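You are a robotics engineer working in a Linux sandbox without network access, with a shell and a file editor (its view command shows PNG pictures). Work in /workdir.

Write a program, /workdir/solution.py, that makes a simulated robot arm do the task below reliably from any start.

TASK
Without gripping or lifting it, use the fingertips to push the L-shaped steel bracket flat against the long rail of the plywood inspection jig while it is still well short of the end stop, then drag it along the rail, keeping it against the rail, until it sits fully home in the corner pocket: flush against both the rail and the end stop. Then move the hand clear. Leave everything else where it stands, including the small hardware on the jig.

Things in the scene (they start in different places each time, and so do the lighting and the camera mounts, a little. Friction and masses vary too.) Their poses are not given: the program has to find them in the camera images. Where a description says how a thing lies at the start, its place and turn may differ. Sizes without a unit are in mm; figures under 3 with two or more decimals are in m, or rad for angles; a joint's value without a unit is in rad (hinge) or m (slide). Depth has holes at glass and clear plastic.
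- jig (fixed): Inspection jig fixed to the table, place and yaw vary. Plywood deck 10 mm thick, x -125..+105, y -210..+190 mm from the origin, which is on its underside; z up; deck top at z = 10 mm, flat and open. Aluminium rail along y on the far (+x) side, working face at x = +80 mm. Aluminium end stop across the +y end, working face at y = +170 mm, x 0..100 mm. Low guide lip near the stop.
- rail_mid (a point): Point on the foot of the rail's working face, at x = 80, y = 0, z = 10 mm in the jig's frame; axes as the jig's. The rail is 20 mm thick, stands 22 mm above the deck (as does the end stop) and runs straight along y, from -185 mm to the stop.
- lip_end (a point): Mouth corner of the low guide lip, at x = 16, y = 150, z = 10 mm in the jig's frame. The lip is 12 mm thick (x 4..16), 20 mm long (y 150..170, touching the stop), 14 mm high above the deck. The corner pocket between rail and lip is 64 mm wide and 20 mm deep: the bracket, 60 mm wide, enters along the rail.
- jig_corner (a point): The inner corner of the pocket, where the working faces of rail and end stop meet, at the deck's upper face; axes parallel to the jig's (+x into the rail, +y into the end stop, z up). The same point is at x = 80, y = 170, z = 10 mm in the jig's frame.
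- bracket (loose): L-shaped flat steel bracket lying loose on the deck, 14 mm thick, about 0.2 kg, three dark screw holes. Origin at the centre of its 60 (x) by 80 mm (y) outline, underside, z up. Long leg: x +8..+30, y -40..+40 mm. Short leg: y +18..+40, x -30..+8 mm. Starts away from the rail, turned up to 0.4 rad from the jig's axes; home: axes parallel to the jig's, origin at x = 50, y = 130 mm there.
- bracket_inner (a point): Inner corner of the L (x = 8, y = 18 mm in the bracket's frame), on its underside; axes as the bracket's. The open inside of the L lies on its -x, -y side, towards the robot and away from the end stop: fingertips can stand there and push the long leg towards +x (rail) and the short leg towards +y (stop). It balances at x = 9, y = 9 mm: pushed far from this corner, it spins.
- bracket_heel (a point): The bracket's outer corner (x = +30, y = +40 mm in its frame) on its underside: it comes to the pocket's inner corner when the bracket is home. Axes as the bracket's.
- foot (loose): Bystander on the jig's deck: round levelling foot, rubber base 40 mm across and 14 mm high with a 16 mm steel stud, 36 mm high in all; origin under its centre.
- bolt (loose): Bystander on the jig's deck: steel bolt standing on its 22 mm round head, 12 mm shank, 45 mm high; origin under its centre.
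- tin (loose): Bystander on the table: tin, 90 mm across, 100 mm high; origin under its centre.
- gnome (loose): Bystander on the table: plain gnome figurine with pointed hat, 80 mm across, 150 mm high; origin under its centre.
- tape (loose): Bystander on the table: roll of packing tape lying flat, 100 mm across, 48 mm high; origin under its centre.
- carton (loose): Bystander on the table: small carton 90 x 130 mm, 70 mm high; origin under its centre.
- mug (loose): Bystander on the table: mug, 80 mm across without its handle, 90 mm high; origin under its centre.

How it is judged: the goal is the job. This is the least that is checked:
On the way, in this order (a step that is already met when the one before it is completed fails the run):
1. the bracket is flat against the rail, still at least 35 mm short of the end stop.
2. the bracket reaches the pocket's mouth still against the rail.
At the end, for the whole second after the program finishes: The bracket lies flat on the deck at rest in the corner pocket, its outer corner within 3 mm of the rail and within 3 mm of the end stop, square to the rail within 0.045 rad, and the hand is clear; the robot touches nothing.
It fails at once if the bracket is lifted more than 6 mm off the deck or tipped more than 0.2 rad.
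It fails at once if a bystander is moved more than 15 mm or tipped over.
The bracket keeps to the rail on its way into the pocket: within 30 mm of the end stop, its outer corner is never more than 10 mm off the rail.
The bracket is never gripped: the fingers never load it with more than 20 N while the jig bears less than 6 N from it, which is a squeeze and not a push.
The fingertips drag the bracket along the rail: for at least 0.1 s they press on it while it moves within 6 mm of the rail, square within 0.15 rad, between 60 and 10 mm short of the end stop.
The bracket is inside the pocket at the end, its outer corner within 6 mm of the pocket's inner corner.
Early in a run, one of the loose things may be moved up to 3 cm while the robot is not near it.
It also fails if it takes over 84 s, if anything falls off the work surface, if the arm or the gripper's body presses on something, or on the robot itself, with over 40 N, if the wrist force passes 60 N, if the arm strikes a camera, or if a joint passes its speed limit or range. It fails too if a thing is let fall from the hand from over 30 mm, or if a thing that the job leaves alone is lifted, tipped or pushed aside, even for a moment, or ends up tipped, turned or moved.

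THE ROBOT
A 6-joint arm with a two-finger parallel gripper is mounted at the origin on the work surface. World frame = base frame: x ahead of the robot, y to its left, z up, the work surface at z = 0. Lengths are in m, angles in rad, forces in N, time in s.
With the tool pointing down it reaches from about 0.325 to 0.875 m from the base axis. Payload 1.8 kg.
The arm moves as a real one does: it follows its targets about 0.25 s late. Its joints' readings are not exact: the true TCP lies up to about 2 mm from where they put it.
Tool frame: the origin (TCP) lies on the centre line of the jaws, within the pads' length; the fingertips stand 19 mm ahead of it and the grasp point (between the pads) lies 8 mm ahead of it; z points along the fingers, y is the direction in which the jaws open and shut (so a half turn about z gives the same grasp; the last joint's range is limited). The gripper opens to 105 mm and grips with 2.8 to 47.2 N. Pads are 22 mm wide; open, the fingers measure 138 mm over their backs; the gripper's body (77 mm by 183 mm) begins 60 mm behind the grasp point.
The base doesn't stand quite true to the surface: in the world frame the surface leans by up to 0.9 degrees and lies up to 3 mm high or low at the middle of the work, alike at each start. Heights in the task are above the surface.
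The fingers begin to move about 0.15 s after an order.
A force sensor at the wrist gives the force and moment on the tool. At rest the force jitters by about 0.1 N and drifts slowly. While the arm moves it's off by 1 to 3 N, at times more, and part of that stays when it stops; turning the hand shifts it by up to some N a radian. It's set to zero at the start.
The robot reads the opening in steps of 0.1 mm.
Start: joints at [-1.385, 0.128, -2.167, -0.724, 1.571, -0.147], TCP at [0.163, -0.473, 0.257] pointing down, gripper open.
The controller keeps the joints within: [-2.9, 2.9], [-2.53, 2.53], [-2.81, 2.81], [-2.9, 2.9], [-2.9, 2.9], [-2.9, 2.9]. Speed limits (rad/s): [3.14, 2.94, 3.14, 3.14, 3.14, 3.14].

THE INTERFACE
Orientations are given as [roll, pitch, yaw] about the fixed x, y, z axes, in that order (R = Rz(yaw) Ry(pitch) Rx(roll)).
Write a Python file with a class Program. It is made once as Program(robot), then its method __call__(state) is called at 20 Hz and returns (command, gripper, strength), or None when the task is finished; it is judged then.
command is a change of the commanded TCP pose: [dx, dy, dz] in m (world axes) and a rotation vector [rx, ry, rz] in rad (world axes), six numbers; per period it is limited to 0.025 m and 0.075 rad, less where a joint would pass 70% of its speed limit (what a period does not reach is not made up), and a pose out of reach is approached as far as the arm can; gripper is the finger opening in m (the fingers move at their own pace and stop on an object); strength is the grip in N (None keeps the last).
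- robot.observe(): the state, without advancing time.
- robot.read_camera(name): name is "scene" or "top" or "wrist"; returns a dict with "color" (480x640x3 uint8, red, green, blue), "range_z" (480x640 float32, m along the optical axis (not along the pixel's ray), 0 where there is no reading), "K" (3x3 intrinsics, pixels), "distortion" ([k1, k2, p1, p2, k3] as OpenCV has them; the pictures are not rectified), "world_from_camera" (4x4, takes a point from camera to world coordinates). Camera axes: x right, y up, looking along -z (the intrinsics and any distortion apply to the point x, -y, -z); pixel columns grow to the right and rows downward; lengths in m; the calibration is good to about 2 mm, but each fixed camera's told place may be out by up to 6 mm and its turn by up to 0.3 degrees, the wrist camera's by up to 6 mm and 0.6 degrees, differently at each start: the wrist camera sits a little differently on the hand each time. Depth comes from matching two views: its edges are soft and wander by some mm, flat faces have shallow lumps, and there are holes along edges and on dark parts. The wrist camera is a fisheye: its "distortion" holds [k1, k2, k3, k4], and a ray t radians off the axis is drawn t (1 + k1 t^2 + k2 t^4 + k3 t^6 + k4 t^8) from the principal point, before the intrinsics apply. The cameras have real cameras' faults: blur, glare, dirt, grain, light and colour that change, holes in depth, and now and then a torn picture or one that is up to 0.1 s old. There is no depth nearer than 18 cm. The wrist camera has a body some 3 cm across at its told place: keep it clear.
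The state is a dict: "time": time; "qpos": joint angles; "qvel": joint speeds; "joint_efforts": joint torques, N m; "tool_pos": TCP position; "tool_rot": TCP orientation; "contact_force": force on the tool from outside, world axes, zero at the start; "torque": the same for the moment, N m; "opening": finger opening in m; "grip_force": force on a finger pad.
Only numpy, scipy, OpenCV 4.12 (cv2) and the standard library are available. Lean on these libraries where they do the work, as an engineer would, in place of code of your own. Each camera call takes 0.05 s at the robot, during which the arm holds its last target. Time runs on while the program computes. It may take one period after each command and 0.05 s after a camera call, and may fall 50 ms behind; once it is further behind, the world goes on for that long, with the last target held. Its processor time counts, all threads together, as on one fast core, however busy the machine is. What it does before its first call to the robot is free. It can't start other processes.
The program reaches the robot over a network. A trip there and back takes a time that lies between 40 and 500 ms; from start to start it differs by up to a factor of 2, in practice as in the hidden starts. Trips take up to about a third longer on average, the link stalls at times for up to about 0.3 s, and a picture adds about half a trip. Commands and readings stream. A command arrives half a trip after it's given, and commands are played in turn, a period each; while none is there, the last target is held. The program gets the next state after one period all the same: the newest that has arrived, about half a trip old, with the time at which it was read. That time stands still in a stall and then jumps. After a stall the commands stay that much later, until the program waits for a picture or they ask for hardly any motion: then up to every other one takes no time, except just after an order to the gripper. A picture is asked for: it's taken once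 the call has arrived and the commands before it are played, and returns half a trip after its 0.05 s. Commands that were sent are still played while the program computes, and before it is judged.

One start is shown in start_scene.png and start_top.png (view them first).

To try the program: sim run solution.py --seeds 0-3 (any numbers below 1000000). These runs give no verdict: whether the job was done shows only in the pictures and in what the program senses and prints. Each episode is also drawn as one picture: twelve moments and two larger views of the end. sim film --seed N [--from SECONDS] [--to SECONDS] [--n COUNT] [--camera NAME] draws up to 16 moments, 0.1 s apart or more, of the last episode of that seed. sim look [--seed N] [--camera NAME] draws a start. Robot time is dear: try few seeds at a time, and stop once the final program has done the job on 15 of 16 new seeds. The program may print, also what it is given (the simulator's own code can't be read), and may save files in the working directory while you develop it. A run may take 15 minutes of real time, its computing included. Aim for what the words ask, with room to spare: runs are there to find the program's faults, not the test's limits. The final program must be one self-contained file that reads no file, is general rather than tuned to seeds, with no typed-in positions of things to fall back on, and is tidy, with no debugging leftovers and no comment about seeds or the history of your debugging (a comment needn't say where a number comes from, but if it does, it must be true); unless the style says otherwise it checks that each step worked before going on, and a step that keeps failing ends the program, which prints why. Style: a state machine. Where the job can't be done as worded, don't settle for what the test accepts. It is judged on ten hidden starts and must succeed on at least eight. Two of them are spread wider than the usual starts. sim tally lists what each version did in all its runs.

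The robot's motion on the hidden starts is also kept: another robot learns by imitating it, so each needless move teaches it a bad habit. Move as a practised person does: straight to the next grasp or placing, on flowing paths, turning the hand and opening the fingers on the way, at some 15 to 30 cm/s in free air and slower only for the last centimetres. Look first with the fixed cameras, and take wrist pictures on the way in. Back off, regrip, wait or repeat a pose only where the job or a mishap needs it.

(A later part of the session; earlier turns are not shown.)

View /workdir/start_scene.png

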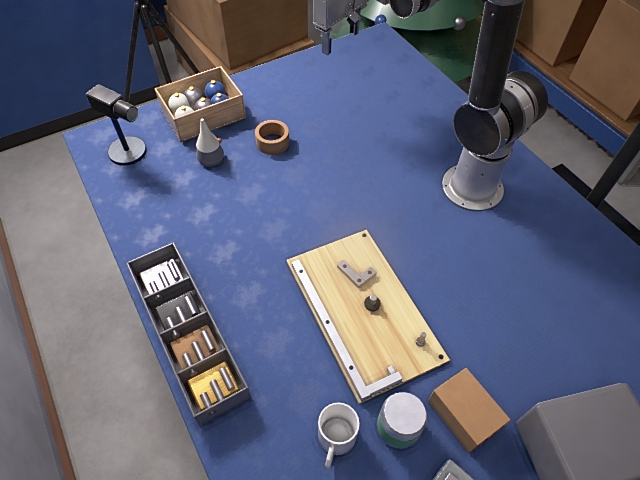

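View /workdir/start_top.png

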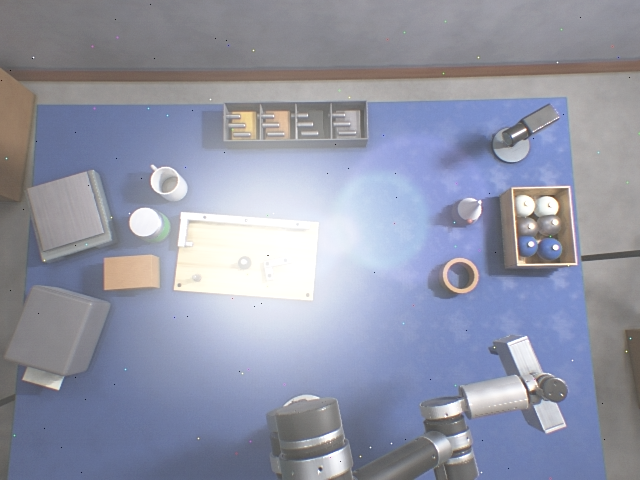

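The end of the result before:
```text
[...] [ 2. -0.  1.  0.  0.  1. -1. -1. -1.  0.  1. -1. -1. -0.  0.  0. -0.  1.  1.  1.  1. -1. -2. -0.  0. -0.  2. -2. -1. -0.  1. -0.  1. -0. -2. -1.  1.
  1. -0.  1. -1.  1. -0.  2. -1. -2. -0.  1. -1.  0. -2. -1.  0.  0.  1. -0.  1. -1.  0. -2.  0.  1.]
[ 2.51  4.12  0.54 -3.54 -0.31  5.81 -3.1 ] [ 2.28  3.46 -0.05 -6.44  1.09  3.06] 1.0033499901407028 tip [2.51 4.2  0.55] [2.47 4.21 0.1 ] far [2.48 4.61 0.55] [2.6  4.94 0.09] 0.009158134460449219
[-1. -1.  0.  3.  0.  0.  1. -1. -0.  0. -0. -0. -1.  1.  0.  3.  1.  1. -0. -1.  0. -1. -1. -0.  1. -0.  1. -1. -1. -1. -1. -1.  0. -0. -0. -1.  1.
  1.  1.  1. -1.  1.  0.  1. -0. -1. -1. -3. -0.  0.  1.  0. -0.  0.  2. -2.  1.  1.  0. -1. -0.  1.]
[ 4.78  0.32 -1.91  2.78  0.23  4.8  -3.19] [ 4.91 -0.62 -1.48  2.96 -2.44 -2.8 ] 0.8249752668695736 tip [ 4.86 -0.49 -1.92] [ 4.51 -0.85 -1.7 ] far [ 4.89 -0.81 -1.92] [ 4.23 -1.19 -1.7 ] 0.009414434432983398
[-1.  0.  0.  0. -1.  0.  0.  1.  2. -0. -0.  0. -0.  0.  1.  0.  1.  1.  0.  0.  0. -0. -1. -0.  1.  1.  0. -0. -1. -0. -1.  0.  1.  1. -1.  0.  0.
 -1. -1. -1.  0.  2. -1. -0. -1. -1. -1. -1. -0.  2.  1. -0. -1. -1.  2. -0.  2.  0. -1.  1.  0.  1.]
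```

```bash
cd /workdir; cat > per.py <<'E'
import cv2
import numpy as np
from scipy import ndimage
from scipy.optimize import least_squares
from scipy.spatial.transform import Rotation
from scipy.special import ndtr

MM = 0.001

# Solids as rows of (x from, x to, y from, y to, height), each in its own frame.
DECK = np.array([[-125, 105, -210, 190, 10]]) * MM
FENCES = np.array([[80, 100, -185, 170, 22], [0, 100, 170, 190, 22], [4, 16, 150, 170, 14]]) * MM
BRACKET = np.array([[8, 30, -40, 40, 14], [-30, 8, 18, 40, 14]]) * MM

FINGER_EDGES = [((10.3, 15.0, 16), (10.3, 16.6, -35), 20),
                ((10.3, 11.0, 19), (10.3, 13.0, 19), 2),
                ((11.2, 2.0, 15), (11.2, 8.0, 15), 4),
                ((-11.2, 0.0, 14), (-11.2, 0.0, -24), 14),
                ((-11.2, 2.0, -26.7), (-11.2, 6.0, -26.7), 4),
                ((-10.3, 7.9, -33), (-10.3, 7.9, -39), 3)]

def turn(yaw):
    c, s = np.cos(yaw), np.sin(yaw)
    return np.array([[c, -s], [s, c]])

def from_frame(pose, xy):
    return np.asarray(xy) @ turn(pose[2]).T + pose[:2]

def to_frame(pose, xy):
    return (np.asarray(xy) - pose[:2]) @ turn(pose[2])

def tool_matrix(state):
    matrix = np.eye(4)
    matrix[:3, :3] = Rotation.from_euler("xyz", state["tool_rot"]).as_matrix()
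    matrix[:3, 3] = state["tool_pos"]
    return matrix

def point_cloud(picture, world_from_camera, fisheye=False, stride=2):
    depth = cv2.medianBlur(picture["range_z"], 3)[::stride, ::stride]
    rows, cols = np.nonzero(depth > 0)
    pixels = np.column_stack([cols, rows]).astype(float)[:, None] * stride
    lens = cv2.fisheye if fisheye else cv2
    rays = lens.undistortPoints(pixels, picture["K"], np.asarray(picture["distortion"], float))[:, 0]
    points = np.column_stack([rays[:, 0], -rays[:, 1], -np.ones(len(rays))]) * depth[rows, cols, None]
    return points @ world_from_camera[:3, :3].T + world_from_camera[:3, 3]

def plane_z(plane, xy):
    return np.asarray(xy) @ plane[:2] + plane[2]

def fit_plane(points, bands):
    points = points[::max(1, len(points) // 4000)]
    plane = np.array([0, 0, np.median(points[:, 2])])
    for band in bands:
        near = points[abs(points[:, 2] - plane_z(plane, points[:, :2])) < band]
        plane = np.linalg.lstsq(np.column_stack([near[:, :2], np.ones(len(near))]), near[:, 2], rcond=None)[0]
    return plane

def relief(boxes, xy, blur):
    x, y = xy[..., 0], xy[..., 1]
    return sum(h * (ndtr((x - x0) / blur) - ndtr((x - x1) / blur)) * (ndtr((y - y0) / blur) - ndtr((y - y1) / blur))
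               for x0, x1, y0, y1, h in boxes)

def distance_to(boxes, xy):
    x, y = xy[..., 0], xy[..., 1]
    return np.min([np.hypot(x - np.clip(x, x0, x1), y - np.clip(y, y0, y1)) for x0, x1, y0, y1, _ in boxes], axis=0)

def search_pose(boxes, xy, heights, yaws, cell, margin):
    """Best match of a solid to measured heights, on a grid of places and the given turns."""
    reach = int((np.hypot(abs(boxes[:, :2]).max(), abs(boxes[:, 2:4]).max()) + margin) / cell)
    origin = xy.min(axis=0)
    index = np.rint((xy - origin) / cell).astype(int)
    shape = index.max(axis=0) + 1
    flat = np.ravel_multi_index(index.T, shape)
    total, count = (cv2.GaussianBlur(np.bincount(flat, w, shape.prod()).reshape(shape), (0, 0), 0.7)
                    for w in (heights, np.ones(len(flat))))
    image = np.pad(total / np.maximum(count, 1e-3) / MM, reach).astype(np.float32)
    grid = np.moveaxis(np.mgrid[-reach:reach + 1, -reach:reach + 1], 0, -1) * cell
    model = np.dstack([relief(boxes, grid, cell) / MM, distance_to(boxes, grid) < margin]).astype(np.float32)
    matches = []
    for yaw in yaws:
        turned = cv2.warpAffine(model, cv2.getRotationMatrix2D((reach, reach), np.degrees(yaw), 1), model.shape[:2])
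        template, mask = cv2.split(turned)
        cost, _, (col, row), _ = cv2.minMaxLoc(cv2.matchTemplate(image, template, cv2.TM_SQDIFF, mask=mask))
        matches.append((cost / (mask ** 2).sum(), origin[0] + row * cell, origin[1] + col * cell, yaw))
    return np.array(min(matches)[1:])

def refine_pose(boxes, xy, heights, guess, blur):
    step = max(1, len(xy) // 2500)
    xy, heights = xy[::step], heights[::step]
    scale = np.array([MM, MM, 0.01])
    def residuals(change):
        misfit = relief(boxes, to_frame(guess + change * scale, xy), blur) - heights
        return np.r_[misfit / (3 * MM), 0.1 * change]
    fit = least_squares(residuals, np.zeros(3), loss="soft_l1", ftol=1e-4, max_nfev=20)
    pose = guess + fit.x * scale
    misfit = relief(boxes, to_frame(pose, xy), blur) - heights
    return pose, 1 - np.mean(misfit ** 2) / np.var(heights)

def mount_correction(picture, state):
    camera_from_tool = np.linalg.inv(picture["world_from_camera"]) @ tool_matrix(state)
    edge = np.vstack([np.linspace(a, b, n) for a, b, n in FINGER_EDGES]) * MM + [0, state["opening"] / 2, 0]
    outline = np.vstack([edge, edge * [1, -1, 1]]) @ camera_from_tool[:3, :3].T + camera_from_tool[:3, 3]
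    hand = cv2.medianBlur((picture["range_z"] < 0.25).astype(np.uint8), 5)
    outside = cv2.distanceTransform(1 - hand, cv2.DIST_L2, 5) - cv2.distanceTransform(hand, cv2.DIST_L2, 5)
    outside = cv2.GaussianBlur(outside, (0, 0), 1).astype(float)
    def unpack(x):
        return Rotation.from_rotvec(x[3:6] * 0.003).as_matrix(), x[:3] * 3 * MM
    def residuals(x):
        rotation, shift = unpack(x)
        seen = (outline - shift) @ rotation * [1, -1, -1]
        pixels = cv2.fisheye.distortPoints((seen[:, :2] / seen[:, 2:])[None], picture["K"], np.asarray(picture["distortion"], float))[0]
        return np.r_[ndimage.map_coordinates(outside, pixels.T[::-1], order=1, mode="nearest") + x[6], x[:6]]
    fit = least_squares(residuals, np.zeros(7), loss="soft_l1", ftol=1e-5, max_nfev=50)
    correction = np.eye(4)
    correction[:3, :3], correction[:3, 3] = unpack(fit.x)
    return correction, np.median(abs(fit.fun))

def survey(pictures):
    clouds = []
    for picture in pictures:
        points = point_cloud(picture, picture["world_from_camera"])
        points = points[(points[:, 0] > 0.15) & (np.hypot(points[:, 0], points[:, 1]) < 1.0) & (abs(points[:, 1]) < 0.65) & (points[:, 2] > -0.04)]
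        table = fit_plane(points, np.array([20, 10, 6, 5]) * MM)
        points[:, 2] -= plane_z(table, points[:, :2])
        clouds.append((points, table))
    points = np.vstack([c[0] for c in clouds]); table = np.mean([c[1] for c in clouds], axis=0)
    xy, heights = points[:, :2], np.clip(points[:, 2], -5 * MM, 35 * MM)
    solid = np.vstack([DECK, FENCES])
    jig = search_pose(solid, xy, heights, np.arange(-0.9, 0.91, 0.075), 10 * MM, 20 * MM)
    near = distance_to(DECK, to_frame(jig, xy)) < 20 * MM
    jig, q = refine_pose(solid, xy[near], heights[near], jig, 6 * MM)
    local = to_frame(jig, xy[near])
    free = (distance_to(DECK, local) == 0) & (distance_to(FENCES, local) > 12 * MM)
    xy, heights = xy[near][free], heights[near][free] - 10 * MM
    b = search_pose(BRACKET, xy, heights, jig[2] + np.arange(-0.6, 0.61, 0.15), 5 * MM, 25 * MM)
    near = distance_to(BRACKET, to_frame(b, xy)) < 20 * MM
    b, qb = refine_pose(BRACKET, xy[near], heights[near], b, 6 * MM)
    return jig, q, b, qb, table, points
E
cat > t1.py <<'E'
from per import *
import pickle,glob,time,sys
np.set_printoptions(precision=4,suppress=True,linewidth=150)
def draw(im,c,boxes,pose,z0,T=None,fish=False,S=1):
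    T=np.linalg.inv(c['world_from_camera'] if T is None else T)
    for x0,x1,y0,y1,h in boxes:
        k=np.array([[x0,y0],[x1,y0],[x1,y1],[x0,y1],[x0,y0]]);p=from_frame(pose,np.vstack([np.linspace(k[i],k[i+1],20) for i in range(4)]))
        q=(np.c_[p,plane_z(z0,p)+h]@T[:3,:3].T+T[:3,3])*[1,-1,-1]
        if fish:u=cv2.fisheye.distortPoints((q[:,:2]/q[:,2:])[None],c['K'],np.array(c['distortion']))[0]
        else:u=cv2.projectPoints(q,np.zeros(3),np.zeros(3),c['K'],np.array(c['distortion']))[0][:,0]
        cv2.polylines(im,[(((u+.5)*S-.5)*16).astype(np.int32)],False,(0,0,255),1,cv2.LINE_AA,4)
if __name__=='__main__':
  o=[]
  for f in sorted(glob.glob('data/p0*')):
    d=pickle.load(open(f,'rb'));t=time.process_time()
    j,q,b,qb,tb,_=survey([d['scene'][0],d['top'][0]]);print(j,q,b,qb,tb,time.process_time()-t)
    for n in['scene','top']:print('  ',survey([d[n][0]])[:4])
    print(mount_correction(d['wrist'][0],d['st'])[1])
    c=d['top'][0];im=c['color'][...,::-1].copy();draw(im,c,FENCES,j,tb+[0,0,.01]);draw(im,c,BRACKET,b,tb+[0,0,.01]);o.append(cv2.resize(im[120:330,150:450],None,fx=2,fy=2))
  cv2.imwrite('pics/w.png',np.vstack([np.hstack(o[:2]),np.hstack(o[2:])]))
E
OMP_NUM_THREADS=1 python3 t1.py
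```

View /workdir/pics/w.png

```text
[0.5754 0.0015 0.0446] 0.7001480333681861 [ 0.57    0.0133 -0.1257] 0.6585401457685924 [-0.003  -0.0178  0.0062] 0.10466265300000005
   (array([0.5755, 0.0037, 0.0462]), np.float64(0.7296637895513205), array([ 0.5711,  0.0174, -0.2011]), np.float64(0.7923964608271097))
   (array([ 0.5753, -0.0032,  0.0404]), np.float64(0.7008853955550363), array([ 0.5682,  0.0091, -0.0582]), np.float64(0.6974607590789923))
0.6855684282612058
[ 0.5888 -0.0767 -0.2441] 0.5569168735984962 [ 0.5793 -0.1166 -0.0752] 0.4441752237966985 [-0.0058 -0.0124  0.0021] 0.10177022499999999
   (array([ 0.583 , -0.0765, -0.2506]), np.float64(0.7486365704003701), array([ 0.5714, -0.1181, -0.0617]), np.float64(0.7734568161767136))
   (array([ 0.5979, -0.0749, -0.2506]), np.float64(0.7122498570580444), array([ 0.5861, -0.1128, -0.0144]), np.float64(0.709006487734051))
0.7229973793745273
[ 0.6217 -0.0084  0.2167] 0.6840274393429997 [ 0.6163 -0.0259 -0.0635] 0.5641794331190954 [-0.0044 -0.0115 -0.0037] 0.09328071000000004
   (array([ 0.622 , -0.01  ,  0.2148]), np.float64(0.7568156805174204), array([ 0.618 , -0.0294, -0.1255]), np.float64(0.8015869180461953))
   (array([ 0.6208, -0.0034,  0.2223]), np.float64(0.6230151121295152), array([ 0.6137, -0.0172, -0.0382]), np.float64(0.6074952137875578))
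0.6291919917511193
[ 0.5721  0.0496 -0.1864] 0.5610937190010317 [ 0.5295  0.0776 -0.3576] 0.5111458178351606 [-0.0016 -0.0126 -0.005 ] 0.09645869400000007
   (array([ 0.5681,  0.0509, -0.1984]), np.float64(0.7385989727296415), array([ 0.5246,  0.0777, -0.3513]), np.float64(0.7686207501135455))
   (array([ 0.5818,  0.048 , -0.2061]), np.float64(0.6858178362282513), array([ 0.5404,  0.0758, -0.4336]), np.float64(0.786409120647174))
0.6274008319070687
```

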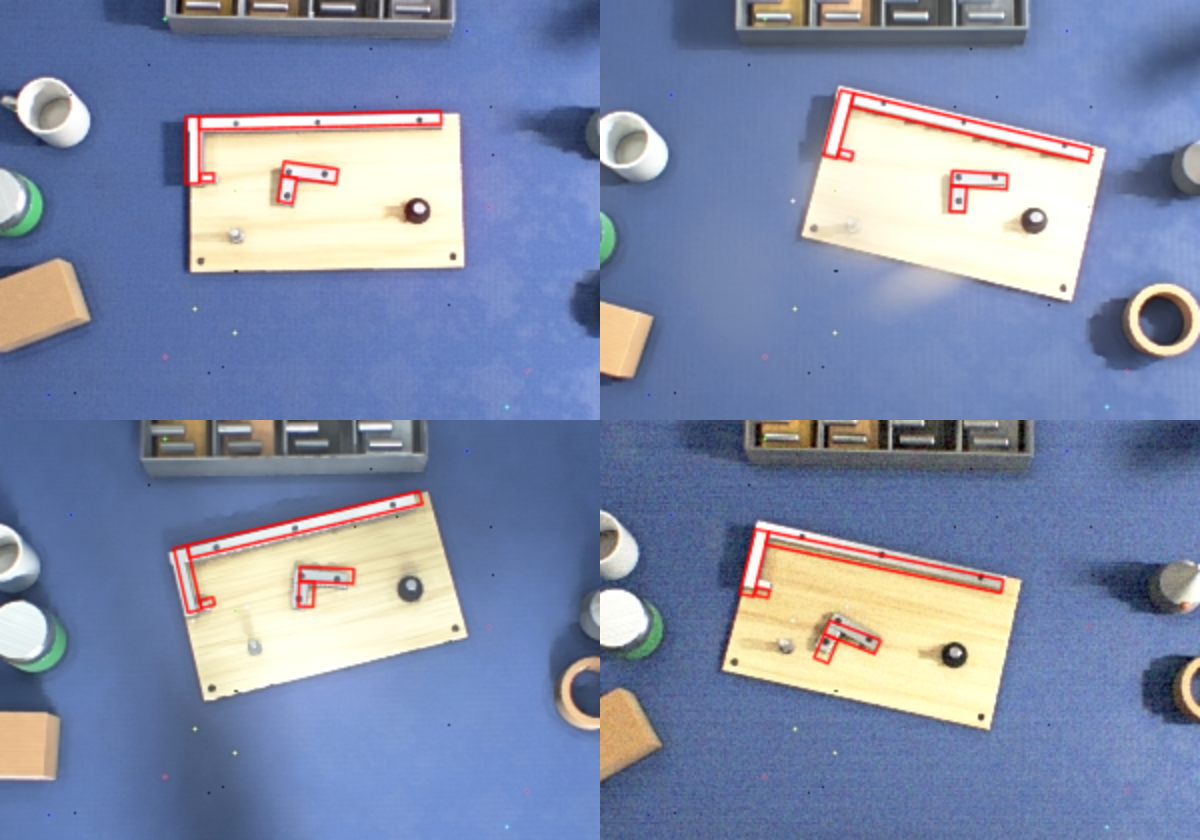

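```bash
cd /workdir; cat per.py > probe1.py; cat >> probe1.py <<'E'
import pickle
np.set_printoptions(precision=2,suppress=True,linewidth=150)
class Program:
    def __init__(s,r):
        s.r=r;s.g=s.run();s.open=.105;s.str=20;s.log=[];s.tag='';s.pics={}
    def __call__(s,st):
        s.st=st
        c=next(s.g,None); s.log.append((s.tag,st,s.p.copy()))
        if c is None: pickle.dump((s.log,s.pics,s.jig),open('data/p1_%d.pkl'%(s.jig[0]*1e4),'wb'))
        return c
    def step(s,p,R=None):
        R=s.R if R is None else R
        c=np.r_[p-s.p,(R*s.R.inv()).as_rotvec()];s.p=np.array(p);s.R=R
        return c,s.open,s.str
    def move(s,p,yaw,T):
        p0,R0=s.p,s.R;w=(Rotation.from_euler('xyz',[np.pi,0,yaw])*R0.inv()).as_rotvec();n=int(T*20)
        for i in range(1,n+1):
            u=i/n;u=u*u*(3-2*u);yield s.step(p0+(p-p0)*u,Rotation.from_rotvec(w*u)*R0)
    def wait(s,T):
        for i in range(int(T*20)):yield s.step(s.p)
    def pic(s,n,k):
        c=s.r.read_camera(n);s.pics[k]=(c,s.r.observe());return c
    def guard(s,d,v,F,mx):
        f0=s.st['contact_force'];p0=s.p
        while -(s.st['contact_force']-f0)@d<F and (s.p-p0)@d<mx: yield s.step(s.p+d*v*.05)
    def run(s):
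        s.p=s.st['tool_pos'];s.R=Rotation.from_euler('xyz',s.st['tool_rot'])
        j,q,b,qb,tb,_=survey([s.pic('scene','scene'),s.pic('top','top')]);s.jig=j
        cor,_=mount_correction(s.pic('wrist','w0'),s.st)
        s.open=0;f=from_frame(b,[-.013,.002]);z=plane_z(tb,f)+.01+.019
        s.tag='fly'
        yield from s.move(np.r_[f,z+.16],b[2]-np.pi/2,3);yield from s.wait(.2);s.pic('wrist','w1a');s.pic('wrist','w1')
        yield from s.move(np.r_[f,z+.08],b[2]-np.pi/2,.8);yield from s.wait(.4);c=s.pic('wrist','w2')
        P=point_cloud(c,c['world_from_camera']@cor,True);P=P[distance_to(DECK,to_frame(j,P[:,:2]))==0];dk=fit_plane(P,[.008,.004,.002,.002])
        f=from_frame(j,[.04,.11]);z=plane_z(dk,f)+.019;print('expect touch z',z*1000,dk*1000)
        yield from s.move(np.r_[f,z+.07],j[2]-np.pi/2,1.2);yield from s.wait(.4);s.pic('wrist','w3')
        yield from s.move(np.r_[f,z+.005],j[2]-np.pi/2,1.2);yield from s.wait(.5)
        s.tag='z';yield from s.guard(np.array([0,0,-1]),.004,3,.012);yield from s.wait(.7)
        s.tag='';s.open=.008;s.str=4
        yield from s.move(s.p+[0,0,.006],j[2]-np.pi/2,.4);yield from s.wait(.6)
        ex=np.r_[turn(j[2])[:,0],0];ey=np.r_[turn(j[2])[:,1],0]
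        s.tag='x';yield from s.guard(ex,.006,9,.035);yield from s.wait(.8)
        yield from s.move(s.p-ex*.012,j[2]-np.pi/2,1);yield from s.wait(.5);s.pic('wrist','w4')
        s.tag='';yield from s.move(s.p+ey*.03,j[2]-np.pi/2,1);yield from s.wait(.3)
        s.tag='y';yield from s.guard(ey,.006,4,.04);yield from s.wait(.8)
        s.tag='';yield from s.move(s.p-ey*.01,j[2]-np.pi/2,.5)
E
sim run probe1.py --seeds 0,2; cat > t2.py <<'E'
from per import *
import pickle,glob
np.set_printoptions(precision=2,suppress=True,linewidth=150)
for k,f in enumerate(sorted(glob.glob('data/p1*'))):
    log,pics,j=pickle.load(open(f,'rb'));print(f)
    for i,(t,st,p) in enumerate(log):
        if t and i%(4 if k==0 else 6)==0:
            J=lambda p:np.r_[to_frame(j,p[:2]),p[2]]*1000;F=st['contact_force']
            print(t,'%.2f'%st['time'],J(p),J(st['tool_pos']),np.r_[F[:2]@turn(j[2]),F[2]],'%.1f %.1f'%(st['opening']*1000,st['grip_force']))
E
python3 t2.py
```

```text
seed 0: stopped at 19.02 s: the force at the wrist passed 60 N (19.02 s, 0.12 s of it while the program computed)
  peaks (forces smoothed over 0.04 s; joint_speed as a share of its limit): {'wrist_N': 60.07, 'joint_speed': 0.25}
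  printed:
    expect touch z 26.49040021267954 [ -5.13 -10.56  11.06]
seed 2: stopped at 19.25 s: the force at the wrist passed 60 N (19.25 s, 0.12 s of it while the program computed)
  peaks (forces smoothed over 0.04 s; joint_speed as a share of its limit): {'wrist_N': 60.3, 'joint_speed': 0.38}
  printed:
    expect touch z 22.708913715327533 [-5.45 -8.04  8.36]
seed 0 drawn, picture: /workdir/pics/film_6_0.png
seed 2 drawn, picture: /workdir/pics/film_6_2.png
2 run
```

View /workdir/pics/film_6_0.png

```bash
cd /workdir; ls . data; sim film --seed 0 --from 8 --to 19 --n 16 --camera wrist
```

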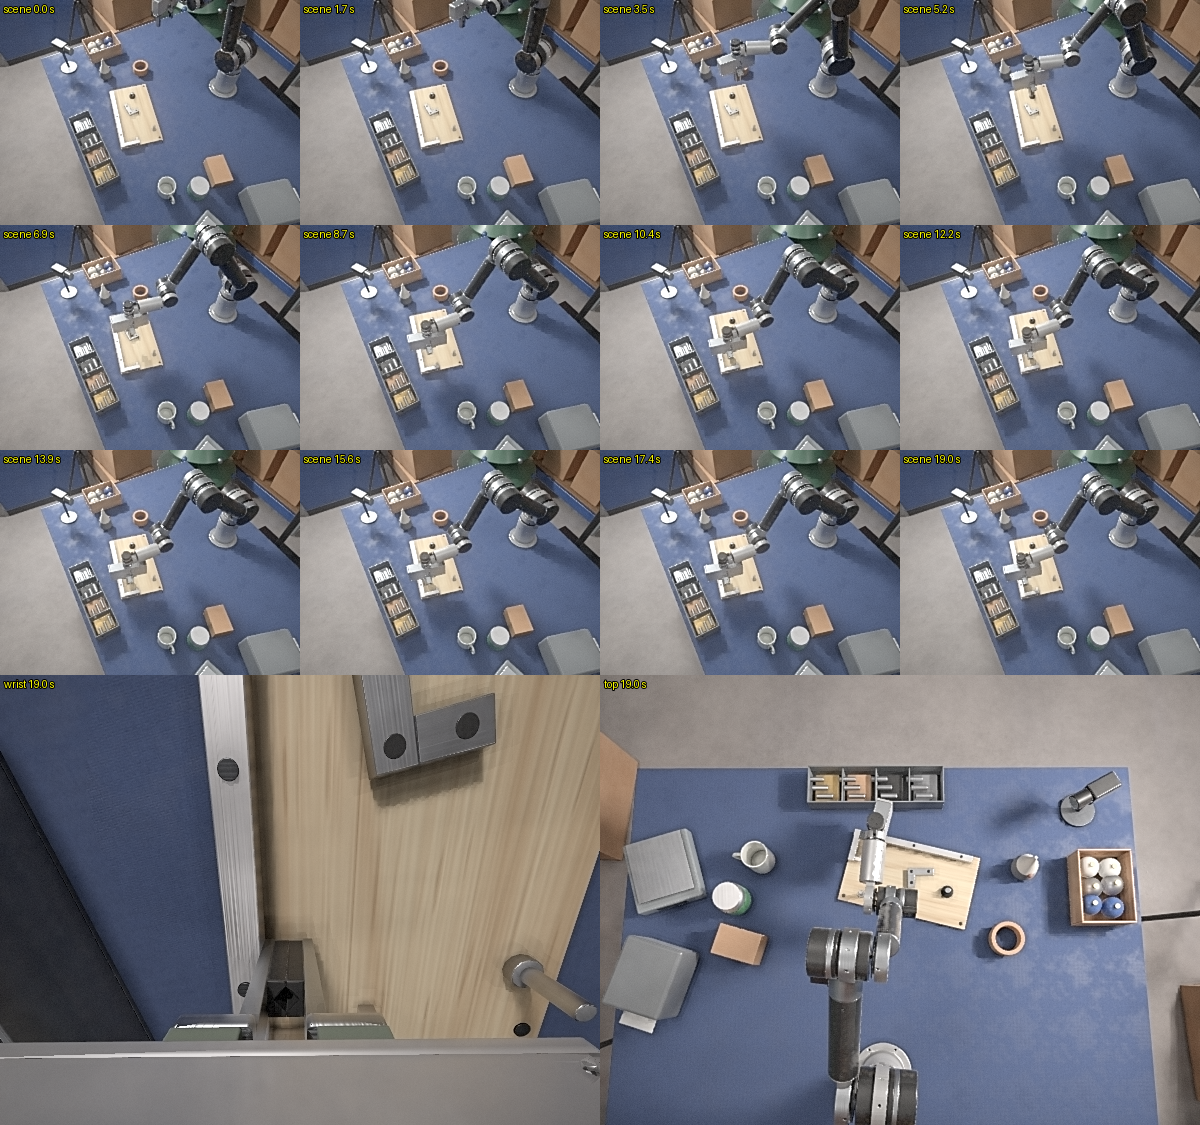

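```text
.:
cal.py
cal2.py
data
per.py
pics
probe0.py
probe1.py
start_scene.png
start_top.png
t1.py
t2.py
v0.py
v1.py
v2.py

data:
X.npy
p0_1799188421315.pkl
p0_1799188421375.pkl
p0_1799188421422.pkl
p0_1799188421549.pkl
picture: /workdir/pics/part_0_0.png
```

```bash
cd /workdir; python3 - <<'E'
s=open('probe1.py').read()
s=s.replace("if c is None: pickle.dump((s.log,s.pics,s.jig),open('data/p1_%d.pkl'%(s.jig[0]*1e4),'wb'))",
"if c is None or len(s.log)%10==0: pickle.dump((s.log,None,s.jig),open('data/p1_%d.pkl'%(s.jig[0]*1e4),'wb'))")
s=s.replace("s.pic('wrist','w3')","s.pic('wrist','w3');pickle.dump(s.pics,open('data/w1_%d.pkl'%(s.jig[0]*1e4),'wb'))")
s=s.replace("and (s.p-p0)@d<mx:","and (s.p-p0)@d<mx and (s.tag!='x' or s.st['opening']>.0105):")
s=s.replace("s.open=.008;s.str=4","s.open=.012;s.str=4").replace("f=from_frame(j,[.04,.11])","f=from_frame(j,[.045,.12])")
s=s.replace("s.guard(ex,.006,9,.035)","s.guard(ex,.004,10,.035)").replace("np.array([0,0,-1]),.004,3","np.array([0,0,-1]),.003,3")
s=s.replace("s.move(s.p-ex*.012,j[2]-np.pi/2,1)","s.move(s.p-ex*.005,j[2]-np.pi/2,1.5)").replace(";s.pic('wrist','w4')","")
s=s.replace("s.guard(ey,.006,4,.04)","s.guard(ey,.002,2,.02)")
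open('probe1.py','w').write(s)
E
sim run probe1.py --seeds 0,2; python3 t2.py
```

```text
seed 0: ran (32.75 s, 0.12 s of it while the program computed)
  peaks (forces smoothed over 0.04 s; joint_speed as a share of its limit): {'wrist_N': 27.24, 'joint_speed': 0.25}
  printed:
    expect touch z 26.363371084061345 [ -5.13 -10.56  11.06]
seed 2: ran (27.27 s, 0.12 s of it while the program computed)
  peaks (forces smoothed over 0.04 s; joint_speed as a share of its limit): {'wrist_N': 30.11, 'joint_speed': 0.38}
  printed:
    expect touch z 22.60048372432924 [-5.45 -8.04  8.36]
seed 0 drawn, picture: /workdir/pics/film_8_0.png
seed 2 drawn, picture: /workdir/pics/film_8_2.png
2 run
data/p1_5721.pkl
fly 0.00 [-304.93 -587.84  256.52] [-305.14 -588.34  256.59] [0. 0. 0.] 105.4 0.0
fly 1.16 [-300.3  -576.3   255.12] [-305.15 -588.36  256.59] [ 0.   -0.04  0.05] 105.4 0.0
fly 1.36 [-290.22 -551.15  252.07] [-305.16 -588.33  256.68] [-0.15 -0.21 -0.68] 96.4 0.0
fly 1.56 [-275.54 -514.58  247.62] [-302.66 -580.51  256.25] [-0.34  0.13 -0.4 ] 59.5 0.0
fly 1.74 [-257.16 -468.76  242.05] [-293.87 -560.52  254.09] [-0.27 -0.87 -0.18] 24.5 0.0
fly 1.96 [-235.94 -415.86  235.62] [-279.75 -526.57  250.17] [-0.89 -0.72  0.34] 0.5 0.0
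fly 2.16 [-212.75 -358.07  228.6 ] [-262.34 -484.45  245.26] [-0.18 -0.05  0.13] 0.5 0.0
fly 2.35 [-188.47 -297.56  221.24] [-242.61 -436.61  239.66] [-0.16  0.35  0.22] 0.5 0.0
fly 2.55 [-163.98 -236.5   213.82] [-219.79 -381.16  233.15] [-1.08 -1.11  0.91] 0.5 0.0
fly 2.75 [-140.14 -177.07  206.6 ] [-195.59 -322.2   227.37] [-0.58  0.35 -1.61] 0.5 0.0
fly 2.96 [-117.82 -121.46  199.84] [-169.81 -259.39  222.41] [-0.2  -1.33  0.72] 0.5 0.0
fly 3.16 [-97.91 -71.82 193.81] [-150.83 -198.19  210.58] [ 0.11 -1.23  0.61] 0.5 0.0
fly 3.33 [-81.27 -30.36 188.77] [-130.91 -148.9   204.95] [ 0.87 -1.48  0.3 ] 0.5 0.0
fly 3.55 [-68.79   0.77 184.98] [-108.77  -92.87  198.18] [0.38 0.05 0.02] 0.5 0.0
fly 3.76 [-61.32  19.39 182.72] [-91.15 -48.18 192.88] [-0.87 -0.12  0.21] 0.5 0.0
fly 3.93 [-59.54  23.83 182.18] [-78.02 -17.83 190.68] [0.31 0.04 0.5 ] 0.5 0.0
fly 4.16 [-59.54  23.83 181.28] [-66.79   9.83 187.71] [-1.81 -0.49  0.37] 0.5 0.0
fly 4.97 [-59.54  23.83 163.63] [-59.38  23.27 183.17] [-0.36 -0.8   0.17] 0.5 0.0
fly 5.16 [-59.54  23.83 134.72] [-59.43  23.31 182.75] [-0.55 -0.94  0.41] 0.5 0.0
fly 5.36 [-59.54  23.83 109.56] [-55.93  24.08 176.52] [-0.16 -0.39  0.87] 0.5 0.0
fly 5.58 [-59.54  23.83 102.18] [-55.92  24.09 150.04] [-1.28  0.05  0.55] 0.5 0.0
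fly 5.77 [-59.54  23.83 102.18] [-56.34  23.98 123.48] [-0.08 -1.32  0.63] 0.5 0.0
fly 5.96 [-59.01  24.31 102.13] [-57.86  23.69 106.74] [-0.97 -0.54 -0.6 ] 0.5 0.0
fly 6.43 [-47.82  34.61 101.11] [-59.04  23.45 103.71] [-0.22 -0.77  0.06] 0.5 0.0
fly 6.64 [-26.46  54.26  99.15] [-59.36  23.45 102.87] [-0.51 -1.25  0.02] 0.5 0.0
fly 6.86 [-0.75 77.91 96.79] [-51.36  31.53 102.  ] [-0.07 -0.83  0.46] 0.5 0.0
fly 7.06 [ 23.51 100.23  94.57] [-32.31  48.45 100.35] [-0.47 -0.67 -0.  ] 0.5 0.0
fly 7.25 [ 40.51 115.87  93.01] [-10.23  68.81  98.  ] [-0.64 -1.26  0.73] 0.5 0.0
fly 7.44 [ 45.  120.   92.6] [12.41 89.84 95.53] [-0.19 -1.45  0.28] 0.5 0.0
fly 7.66 [ 45.  120.   92.6] [ 32.87 109.06  93.19] [ 0.64 -0.57  0.32] 0.5 0.0
fly 7.86 [ 45.   120.    92.27] [ 41.98 117.42  92.45] [-0.77 -0.88  0.08] 0.5 0.0
fly 8.37 [ 45.   120.    85.31] [ 45.14 119.45  93.63] [-0.4  -0.58  0.08] 0.5 0.0
fly 8.57 [ 45.   120.    72.03] [ 45.05 119.47  93.  ] [-0.12 -0.74  0.05] 0.5 0.0
fly 8.75 [ 45.   120.    56.05] [ 43.96 119.12  87.33] [ 0.13 -0.54 -0.34] 0.5 0.0
fly 8.96 [ 45.   120.    40.96] [ 44.89 119.44  76.87] [-0.73 -0.82 -0.1 ] 0.5 0.0
fly 9.17 [ 45.   120.    30.39] [ 44.69 119.37  62.25] [ 0.14 -1.34 -0.27] 0.5 0.0
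fly 9.37 [ 45.  120.   27.6] [ 45.03 119.37  47.35] [-0.14 -0.3   0.29] 0.5 0.0
fly 9.57 [ 45.  120.   27.6] [ 44.98 119.32  35.15] [ 0.36 -0.66 -0.12] 0.5 0.0
fly 9.77 [ 45.  120.   27.6] [ 45.05 119.33  29.58] [-0.15 -0.61 -0.1 ] 0.5 0.0
z 9.96 [ 45.   120.    27.15] [ 45.41 119.47  29.21] [-0.31 -0.66  0.05] 0.5 0.0
z 10.15 [ 45.   120.    26.55] [ 45.35 119.42  28.85] [-0.29 -0.61 -0.03] 0.5 0.0
z 10.33 [ 45.   120.    25.95] [ 45.24 119.39  28.32] [-0.2  -0.62 -0.02] 0.5 0.0
z 10.56 [ 45.   120.    25.35] [ 45.06 119.37  27.5 ] [-0.21 -0.6   0.  ] 0.5 0.0
z 10.74 [ 45.   120.    24.75] [ 44.94 119.33  26.88] [-0.22 -0.47  0.02] 0.5 0.0
z 10.97 [ 45.   120.    24.15] [ 45.46 119.48  26.61] [-0.28 -0.54  0.06] 0.5 0.0
z 11.16 [ 45.   120.    23.55] [ 45.52 119.49  26.17] [-0.29 -0.53  0.14] 0.5 0.0
z 11.36 [ 45.   120.    22.95] [ 45.36 119.47  25.45] [-0.32 -0.85  0.07] 0.5 0.0
z 11.55 [ 45.   120.    22.35] [ 45.22 119.55  24.8 ] [-0.24 -0.64  0.27] 0.5 0.0
z 11.77 [ 45.   120.    21.75] [ 45.06 119.51  24.01] [-0.25 -0.53  0.28] 0.5 0.0
z 11.97 [ 45.   120.    21.15] [ 44.9  119.47  23.3 ] [-0.2  -0.51  0.37] 0.5 0.0
z 12.15 [ 45.   120.    20.55] [ 44.81 119.4   22.68] [-0.08 -0.46  0.17] 0.5 0.0
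z 12.37 [ 45.   120.    19.95] [ 45.48 119.63  22.54] [-0.47 -0.55  0.34] 0.5 0.1
z 12.57 [ 45.  120.   19.8] [ 45.53 119.66  22.4 ] [-7.78 -3.4   9.54] 0.5 4.7
z 12.77 [ 45.  120.   19.8] [ 45.6  119.69  22.38] [-15.68  -6.14  18.35] 0.5 9.0
z 12.95 [ 45.  120.   19.8] [ 45.61 119.67  22.33] [-18.75  -7.39  21.52] 0.5 10.6
x 14.16 [ 45.2 120.   25.8] [ 46.39 119.94  26.56] [ 0.15 -0.53  0.44] 12.0 0.0
x 14.35 [ 46.  120.   25.8] [ 46.61 120.    27.47] [-0.27 -0.57 -0.05] 12.0 0.0
x 14.57 [ 46.8 120.   25.8] [ 45.93 119.81  27.16] [-0.5  -0.41  0.05] 12.0 0.0
x 14.74 [ 47.6 120.   25.8] [ 45.45 119.63  26.63] [-0.22 -0.46  0.12] 12.0 0.0
x 14.95 [ 48.4 120.   25.8] [ 45.18 119.54  26.34] [-0.39 -0.58  0.  ] 12.0 0.0
x 15.15 [ 49.2 120.   25.8] [ 44.83 119.43  25.98] [-0.41 -0.38  0.16] 12.0 0.0
x 15.36 [ 50.  120.   25.8] [ 47.45 120.31  27.8 ] [-0.52 -0.21  0.31] 12.0 0.0
x 15.56 [ 50.8 120.   25.8] [ 48.97 120.8   28.8 ] [-0.58 -0.55  0.2 ] 12.0 0.0
x 15.77 [ 51.6 120.   25.8] [ 49.73 121.06  28.33] [-0.41 -0.16  0.43] 12.0 0.0
x 15.96 [ 52.4 120.   25.8] [ 49.88 121.11  26.84] [-0.23 -0.36  0.26] 12.0 0.0
x 16.17 [ 53.2 120.   25.8] [ 50.67 121.38  26.82] [-0.51 -0.56  0.13] 12.0 0.0
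x 16.35 [ 54.  120.   25.8] [ 51.96 120.04  26.74] [-0.03 -0.54  0.32] 12.0 0.0
x 16.56 [ 54.8 120.   25.8] [ 53.02 119.5   26.71] [-0.23 -0.67  0.07] 12.0 0.0
x 16.75 [ 55.6 120.   25.8] [ 53.8 119.5  26.7] [-0.44 -0.65  0.13] 12.0 0.0
x 16.97 [ 56.4 120.   25.8] [ 54.63 119.54  26.71] [-0.21 -0.7  -0.01] 12.0 0.0
x 17.16 [ 57.2 120.   25.8] [ 55.33 119.53  26.69] [-0.57 -0.66  0.04] 12.0 0.0
x 17.37 [ 58.  120.   25.8] [ 56.02 119.51  26.71] [-0.45 -0.33 -0.  ] 12.0 0.0
x 17.57 [ 58.8 120.   25.8] [ 56.76 119.54  26.68] [-0.28 -0.53 -0.11] 12.0 0.0
x 17.75 [ 59.6 120.   25.8] [ 57.51 119.53  26.68] [-0.5  -0.67 -0.34] 12.0 0.0
x 17.97 [ 60.4 120.   25.8] [ 58.37 119.55  26.71] [-0.4  -0.62 -0.12] 12.0 0.0
x 18.15 [ 61.2 120.   25.8] [ 59.1  119.56  26.69] [-0.35 -0.57 -0.12] 12.0 0.0
x 18.33 [ 62.  120.   25.8] [ 59.86 119.52  26.72] [-0.33 -0.45  0.07] 12.0 0.0
x 18.57 [ 62.8 120.   25.8] [ 60.78 119.52  26.71] [-0.43 -0.3  -0.05] 12.0 0.0
x 18.77 [ 63.6 120.   25.8] [ 61.59 119.54  26.72] [-0.21 -0.43  0.11] 12.0 0.0
x 18.97 [ 64.4 120.   25.8] [ 62.3  119.55  26.66] [-2.01 -0.4   1.05] 12.0 0.8
x 19.15 [ 65.2 120.   25.8] [ 62.57 119.57  26.65] [-8.48 -3.33  6.51] 11.8 4.1
x 19.37 [ 65.8 120.   25.8] [ 63.24 119.61  26.63] [-8.39 -4.83  6.8 ] 10.3 4.1
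x 19.55 [ 65.8 120.   25.8] [ 63.81 119.6   26.6 ] [-8.25 -3.03  6.21] 9.1 4.1
x 19.77 [ 65.8 120.   25.8] [ 64.74 119.59  26.59] [-8.36 -1.93  6.21] 7.3 4.1
x 19.97 [ 65.8 120.   25.8] [ 65.28 119.52  26.61] [-8.47 -1.96  5.99] 6.4 4.1
x 20.17 [ 65.78 120.    25.8 ] [ 65.35 119.55  26.6 ] [-8.46 -2.12  6.06] 6.1 4.1
x 20.36 [ 65.43 120.    25.8 ] [ 65.36 119.6   26.63] [-8.52 -2.01  6.09] 6.1 4.1
x 20.55 [ 64.72 120.    25.8 ] [ 65.35 119.56  26.59] [-8.47 -2.07  5.99] 6.1 4.1
x 20.75 [ 63.8 120.   25.8] [ 65.37 119.55  26.61] [-8.5  -1.98  5.97] 6.1 4.1
x 20.96 [ 62.8 120.   25.8] [ 65.34 119.59  26.6 ] [-8.37 -2.1   6.07] 6.1 4.1
x 21.17 [ 61.88 120.    25.8 ] [ 65.37 119.57  26.61] [-8.42 -2.09  6.13] 6.1 4.1
x 21.37 [ 61.17 120.    25.8 ] [ 65.38 119.57  26.63] [-8.51 -2.04  5.95] 6.1 4.1
x 21.57 [ 60.82 120.    25.8 ] [ 65.27 119.54  26.59] [-8.65 -1.45  8.92] 6.4 4.1
x 21.76 [ 60.8 120.   25.8] [ 64.14 119.33  25.75] [-8.24  2.25  8.39] 8.5 4.1
x 21.96 [ 60.8 120.   25.8] [ 63.64 119.22  25.47] [-8.2   3.17  7.8 ] 9.5 4.1
y 23.57 [ 60.8 150.3  25.8] [ 62.71 139.82  24.45] [-6.43 -7.7  -0.45] 11.9 3.5
y 23.77 [ 60.8 150.7  25.8] [ 62.73 140.53  24.45] [-6.59 -7.2   0.34] 11.9 3.0
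y 23.97 [ 60.8 151.1  25.8] [ 62.77 140.51  24.46] [-8.2  -7.89  1.22] 11.9 3.8
y 24.16 [ 60.8 151.5  25.8] [ 62.79 140.53  24.42] [-8.45 -8.1   1.3 ] 11.8 4.0
y 24.37 [ 60.8 151.9  25.8] [ 62.88 140.54  24.43] [-8.42 -8.53  0.68] 11.6 4.0
y 24.57 [ 60.8 152.   25.8] [ 62.8  141.3   24.59] [-6.22 -6.61 -1.44] 11.9 3.0
y 24.76 [ 60.8 152.   25.8] [ 62.79 142.45  24.89] [-7.97 -7.87  1.81] 11.9 3.8
y 24.96 [ 60.8 152.   25.8] [ 63.01 142.53  24.86] [-8.36 -8.61  3.2 ] 11.5 4.0
y 25.06 [ 60.8 152.   25.8] [ 63.01 142.54  24.86] [-8.39 -8.66  3.22] 11.5 4.0
data/p1_5887.pkl
fly 0.00 [-317.13 -486.09  256.55] [-317.38 -486.46  256.61] [0. 0. 0.] 105.4 0.0
fly 1.07 [-305.91 -469.69  254.07] [-317.39 -486.45  256.62] [-0.1  -0.04 -0.03] 104.6 0.0
fly 1.38 [-280.67 -432.81  248.49] [-313.35 -481.1   256.77] [-0.49  0.43 -0.6 ] 53.2 0.0
fly 1.68 [-245.07 -380.79  240.63] [-293.35 -452.55  252.46] [-0.15 -0.62 -0.11] 2.2 0.0
fly 1.98 [-202.77 -318.98  231.28] [-261.5  -406.78  245.76] [ 0.2  -0.52  0.08] 0.5 0.0
fly 2.27 [-157.42 -252.72  221.26] [-223.14 -351.45  238.84] [1.25 0.65 0.3 ] 0.5 0.0
fly 2.58 [-112.69 -187.34  211.37] [-177.82 -285.6   231.91] [ 0.49 -0.37  0.37] 0.5 0.0
fly 2.88 [ -72.21 -128.2   202.42] [-136.69 -217.6   217.8 ] [ 1.52 -1.13  0.2 ] 0.5 0.0
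fly 3.18 [-39.66 -80.64 195.23] [ -94.42 -155.65  208.57] [ 1.37 -0.61 -0.58] 0.5 0.0
fly 3.48 [-18.69 -49.99 190.59] [ -58.39 -103.85  201.59] [ 1.58  0.19 -0.67] 0.5 0.0
fly 3.77 [-12.7  -41.23 189.27] [-30.43 -64.31 196.9 ] [ 2.08 -0.49  0.4 ] 0.5 0.0
fly 4.61 [-12.7  -41.23 181.89] [-12.52 -41.83 190.31] [ 1.79 -0.23 -0.12] 0.5 0.0
fly 4.92 [-12.7  -41.23 141.81] [-12.81 -41.66 187.94] [ 1.87 -0.13  0.1 ] 0.5 0.0
fly 5.20 [-12.7  -41.23 110.17] [ -9.63 -41.89 164.86] [ 2.22 -1.15 -0.54] 0.5 0.0
fly 5.52 [-12.7  -41.23 109.27] [-10.37 -41.85 122.75] [ 1.57 -0.97  0.55] 0.5 0.0
fly 6.07 [-10.22 -34.3  108.72] [-12.12 -41.7  110.95] [1.9  0.01 0.17] 0.5 0.0
fly 6.38 [  5.56   9.78 105.19] [-12.73 -39.25 109.4 ] [ 2.25 -0.58 -0.02] 0.5 0.0
fly 6.67 [ 26.74  68.98 100.45] [ -2.57 -12.42 107.69] [ 3.07 -0.56 -0.1 ] 0.5 0.0
fly 6.97 [ 42.52 113.07  96.92] [ 16.69  40.92 103.15] [ 2.42 -0.52  0.59] 0.5 0.0
fly 7.28 [ 45.   120.    96.36] [35.03 93.66 98.34] [ 2.47 -0.67 -0.55] 0.5 0.0
fly 7.58 [ 45.   120.    96.03] [ 43.67 117.14  96.82] [ 2.82 -0.14 -0.39] 0.5 0.0
fly 8.14 [ 45. 120.  83.] [ 45.24 119.41  97.25] [ 2.6  -0.58  0.12] 0.5 0.0
fly 8.44 [ 45.   120.    59.81] [ 44.49 119.4   89.25] [ 2.3  -0.92  0.27] 0.5 0.0
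fly 8.73 [ 45.   120.    38.65] [ 45.16 119.51  70.62] [ 3.25 -0.27  0.56] 0.5 0.0
fly 9.04 [ 45.   120.    31.36] [ 44.62 119.43  47.65] [ 2.45 -0.94  0.49] 0.5 0.0
fly 9.34 [ 45.   120.    31.36] [ 44.95 119.48  34.12] [ 2.84 -0.35 -0.1 ] 0.5 0.0
z 9.63 [ 45.   120.    30.91] [ 45.44 119.55  32.9 ] [ 2.77 -0.55  0.04] 0.5 0.0
z 9.94 [ 45.   120.    30.01] [ 45.3  119.53  32.28] [ 2.62 -0.55  0.02] 0.5 0.0
z 10.24 [ 45.   120.    29.11] [ 45.05 119.49  31.15] [ 2.5  -0.54  0.26] 0.5 0.0
z 10.54 [ 45.   120.    28.21] [ 45.08 119.49  30.28] [ 2.9  -0.6   0.13] 0.5 0.0
z 10.83 [ 45.   120.    27.31] [ 45.52 119.57  29.74] [ 2.58 -0.67  0.14] 0.5 0.0
z 11.14 [ 45.   120.    26.41] [ 45.29 119.56  28.65] [ 2.39 -0.7   0.15] 0.5 0.0
z 11.44 [ 45.   120.    25.51] [ 45.16 119.51  27.65] [ 2.59 -0.73 -0.22] 0.5 0.0
z 11.74 [ 45.   120.    24.61] [ 44.97 119.47  26.63] [ 2.78 -0.73  0.05] 0.5 0.0
z 12.03 [ 45.   120.    23.71] [ 45.46 119.56  26.09] [ 2.8  -0.81 -0.12] 0.5 0.0
z 12.33 [ 45.   120.    22.81] [ 45.38 119.54  25.11] [ 2.66 -0.32  0.2 ] 0.5 0.0
z 12.64 [ 45.   120.    22.06] [ 45.3  119.52  24.3 ] [-1.98 -1.31  5.9 ] 0.5 2.9
z 12.94 [ 45.   120.    22.06] [ 45.37 119.55  24.26] [-13.18  -3.59  17.35] 0.5 8.6
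z 13.23 [ 45.   120.    22.06] [ 45.34 119.54  24.2 ] [-15.44  -4.01  19.37] 0.5 9.6
x 14.43 [ 45.6  120.    28.06] [ 46.43 119.74  29.5 ] [ 2.6  -0.59 -0.11] 12.0 0.0
x 14.74 [ 46.8  120.    28.06] [ 46.28 119.71  29.51] [ 2.6  -0.66 -0.19] 12.0 0.0
x 15.03 [ 48.   120.    28.06] [ 45.79 119.61  29.  ] [ 2.66 -0.66 -0.04] 12.0 0.0
x 15.34 [ 49.2  120.    28.06] [ 45.67 119.57  28.69] [ 2.26 -0.78 -0.33] 12.0 0.0
x 15.62 [ 50.4  120.    28.06] [ 49.06 120.2   31.04] [ 2.99 -0.39 -0.  ] 12.0 0.0
x 15.93 [ 51.6  120.    28.06] [ 50.   120.38  29.76] [ 2.64 -0.36 -0.13] 12.0 0.0
x 16.23 [ 52.8  120.    28.06] [ 50.97 120.53  29.02] [ 2.59 -0.45 -0.05] 12.0 0.0
x 16.54 [ 54.   120.    28.06] [ 52.09 120.75  28.95] [ 2.46 -0.53  0.01] 12.0 0.0
x 16.82 [ 55.2  120.    28.06] [ 53.18 120.94  28.96] [ 2.6  -0.39  0.11] 12.0 0.0
x 17.14 [ 56.4  120.    28.06] [ 54.78 119.71  28.95] [ 2.64 -0.29  0.28] 12.0 0.0
x 17.43 [ 57.6  120.    28.06] [ 56.   119.45  28.97] [ 2.47 -0.61 -0.16] 12.0 0.0
x 17.73 [ 58.8  120.    28.06] [ 57.2  119.5   28.96] [ 2.22 -0.63 -0.21] 12.0 0.0
x 18.04 [ 60.   120.    28.06] [ 58.46 119.53  28.98] [ 2.5  -0.52  0.04] 12.0 0.0
x 18.32 [ 61.2  120.    28.06] [ 59.54 119.53  28.95] [ 2.61 -0.59  0.03] 12.0 0.0
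x 18.63 [ 62.4  120.    28.06] [ 60.62 119.54  28.9 ] [-2.45 -1.47  4.32] 12.0 2.6
x 18.93 [ 63.6  120.    28.06] [ 61.05 119.55  28.92] [-5.45 -3.44  4.88] 11.2 4.1
x 19.23 [ 63.8  120.    28.06] [ 62.52 119.52  28.92] [-5.53 -2.31  6.46] 8.3 4.1
x 19.54 [ 63.8  120.    28.06] [ 63.34 119.6   28.85] [-5.45 -5.41  6.73] 6.6 4.1
x 19.83 [ 63.78 120.    28.06] [ 63.47 119.58  28.92] [-5.46 -5.53  6.72] 6.4 4.1
x 20.14 [ 63.11 120.    28.06] [ 63.47 119.59  28.91] [-5.48 -5.72  6.75] 6.4 4.1
x 20.43 [ 61.8  120.    28.06] [ 63.45 119.58  28.87] [-5.35 -5.62  6.72] 6.4 4.1
x 20.72 [ 60.32 120.    28.06] [ 63.43 119.6   28.85] [-5.45 -5.57  6.77] 6.4 4.1
x 21.03 [ 59.17 120.    28.06] [ 63.45 119.56  28.86] [-5.39 -5.54  6.69] 6.4 4.1
x 21.34 [ 58.8  120.    28.06] [ 62.14 119.6   27.97] [-5.36  0.7   9.04] 9.0 4.1
x 21.64 [ 58.8  120.    28.06] [ 61.47 119.55  27.64] [-5.34  0.95  9.57] 10.2 4.1
y 23.14 [ 58.8  150.1   28.06] [ 59.74 144.61  29.27] [ 2.35 -0.16  0.25] 12.0 0.0
y 23.44 [ 58.8  150.7   28.06] [ 59.07 149.34  29.  ] [ 2.48 -0.34  0.02] 12.0 0.0
y 23.74 [ 58.8  151.3   28.06] [ 59.02 150.02  28.95] [ 2.64 -0.56  0.06] 12.0 0.0
y 24.03 [ 58.8  151.9   28.06] [ 59.   150.66  28.94] [ 2.55 -0.69 -0.11] 12.0 0.0
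y 24.33 [ 58.8  152.5   28.06] [ 58.98 151.26  28.92] [ 2.76 -0.72  0.09] 12.0 0.0
y 24.63 [ 58.8  153.1   28.06] [ 59.   151.66  28.94] [ 2.65 -0.52 -0.04] 12.0 0.0
y 24.94 [ 58.8  153.7   28.06] [ 59.04 152.3   28.95] [ 2.59 -0.49 -0.08] 12.0 0.0
y 25.24 [ 58.8  154.3   28.06] [ 59.03 152.92  28.95] [ 2.69 -0.76  0.12] 12.0 0.0
y 25.54 [ 58.8  154.9   28.06] [ 59.02 153.55  28.94] [ 2.65 -0.6   0.05] 12.0 0.0
y 25.78 [ 58.8  155.5   28.06] [ 59.04 153.97  28.94] [ 2.63 -0.43  0.16] 12.0 0.0
y 26.13 [ 58.8  156.1   28.06] [ 59.05 154.6   28.97] [ 2.6  -0.63  0.08] 12.0 0.0
y 26.44 [ 58.8  156.7   28.06] [ 59.04 155.27  28.96] [ 2.66 -0.75  0.11] 12.0 0.0
y 26.74 [ 58.8  157.3   28.06] [ 59.03 155.92  28.93] [ 2.49 -0.75  0.01] 12.0 0.0
y 26.92 [ 58.8  157.9   28.06] [ 59.03 156.26  28.95] [ 2.57 -0.69 -0.01] 12.0 0.0
y 27.34 [ 58.8  158.5   28.06] [ 59.04 157.    28.97] [ 2.69 -0.54  0.05] 12.0 0.0
y 27.64 [ 58.8  159.1   28.06] [ 59.05 157.69  28.96] [ 2.52 -0.57  0.07] 12.0 0.0
y 27.94 [ 58.8  159.7   28.06] [ 59.05 158.3   28.96] [ 2.55 -0.77  0.02] 12.0 0.0
y 28.23 [ 58.8  160.3   28.06] [ 59.05 158.91  28.99] [ 2.5  -0.62 -0.07] 12.0 0.0
y 28.42 [ 58.8  160.9   28.06] [ 59.04 159.27  28.97] [ 2.38 -0.58  0.25] 12.0 0.0
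y 28.82 [ 58.8  161.5   28.06] [ 59.01 159.92  28.93] [ 2.73 -0.59 -0.05] 12.0 0.0
y 29.14 [ 58.8  162.1   28.06] [ 59.05 160.67  28.97] [ 2.87 -0.63  0.13] 12.0 0.0
y 29.44 [ 58.8  162.7   28.06] [ 59.04 161.28  28.95] [ 2.62 -0.56 -0.  ] 12.0 0.0
y 29.73 [ 58.8  163.3   28.06] [ 59.02 161.88  28.93] [ 2.65 -0.51 -0.05] 12.0 0.0
y 30.04 [ 58.8  163.7   28.06] [ 59.1  162.11  28.97] [ 1.24 -3.49  1.71] 12.0 1.4
y 30.32 [ 58.8  163.7   28.06] [ 59.07 162.16  28.89] [-0.94 -6.81  4.06] 12.0 3.1
y 30.64 [ 58.8  163.7   28.06] [ 59.08 162.17  28.9 ] [-1.21 -7.09  4.51] 12.0 3.3
```

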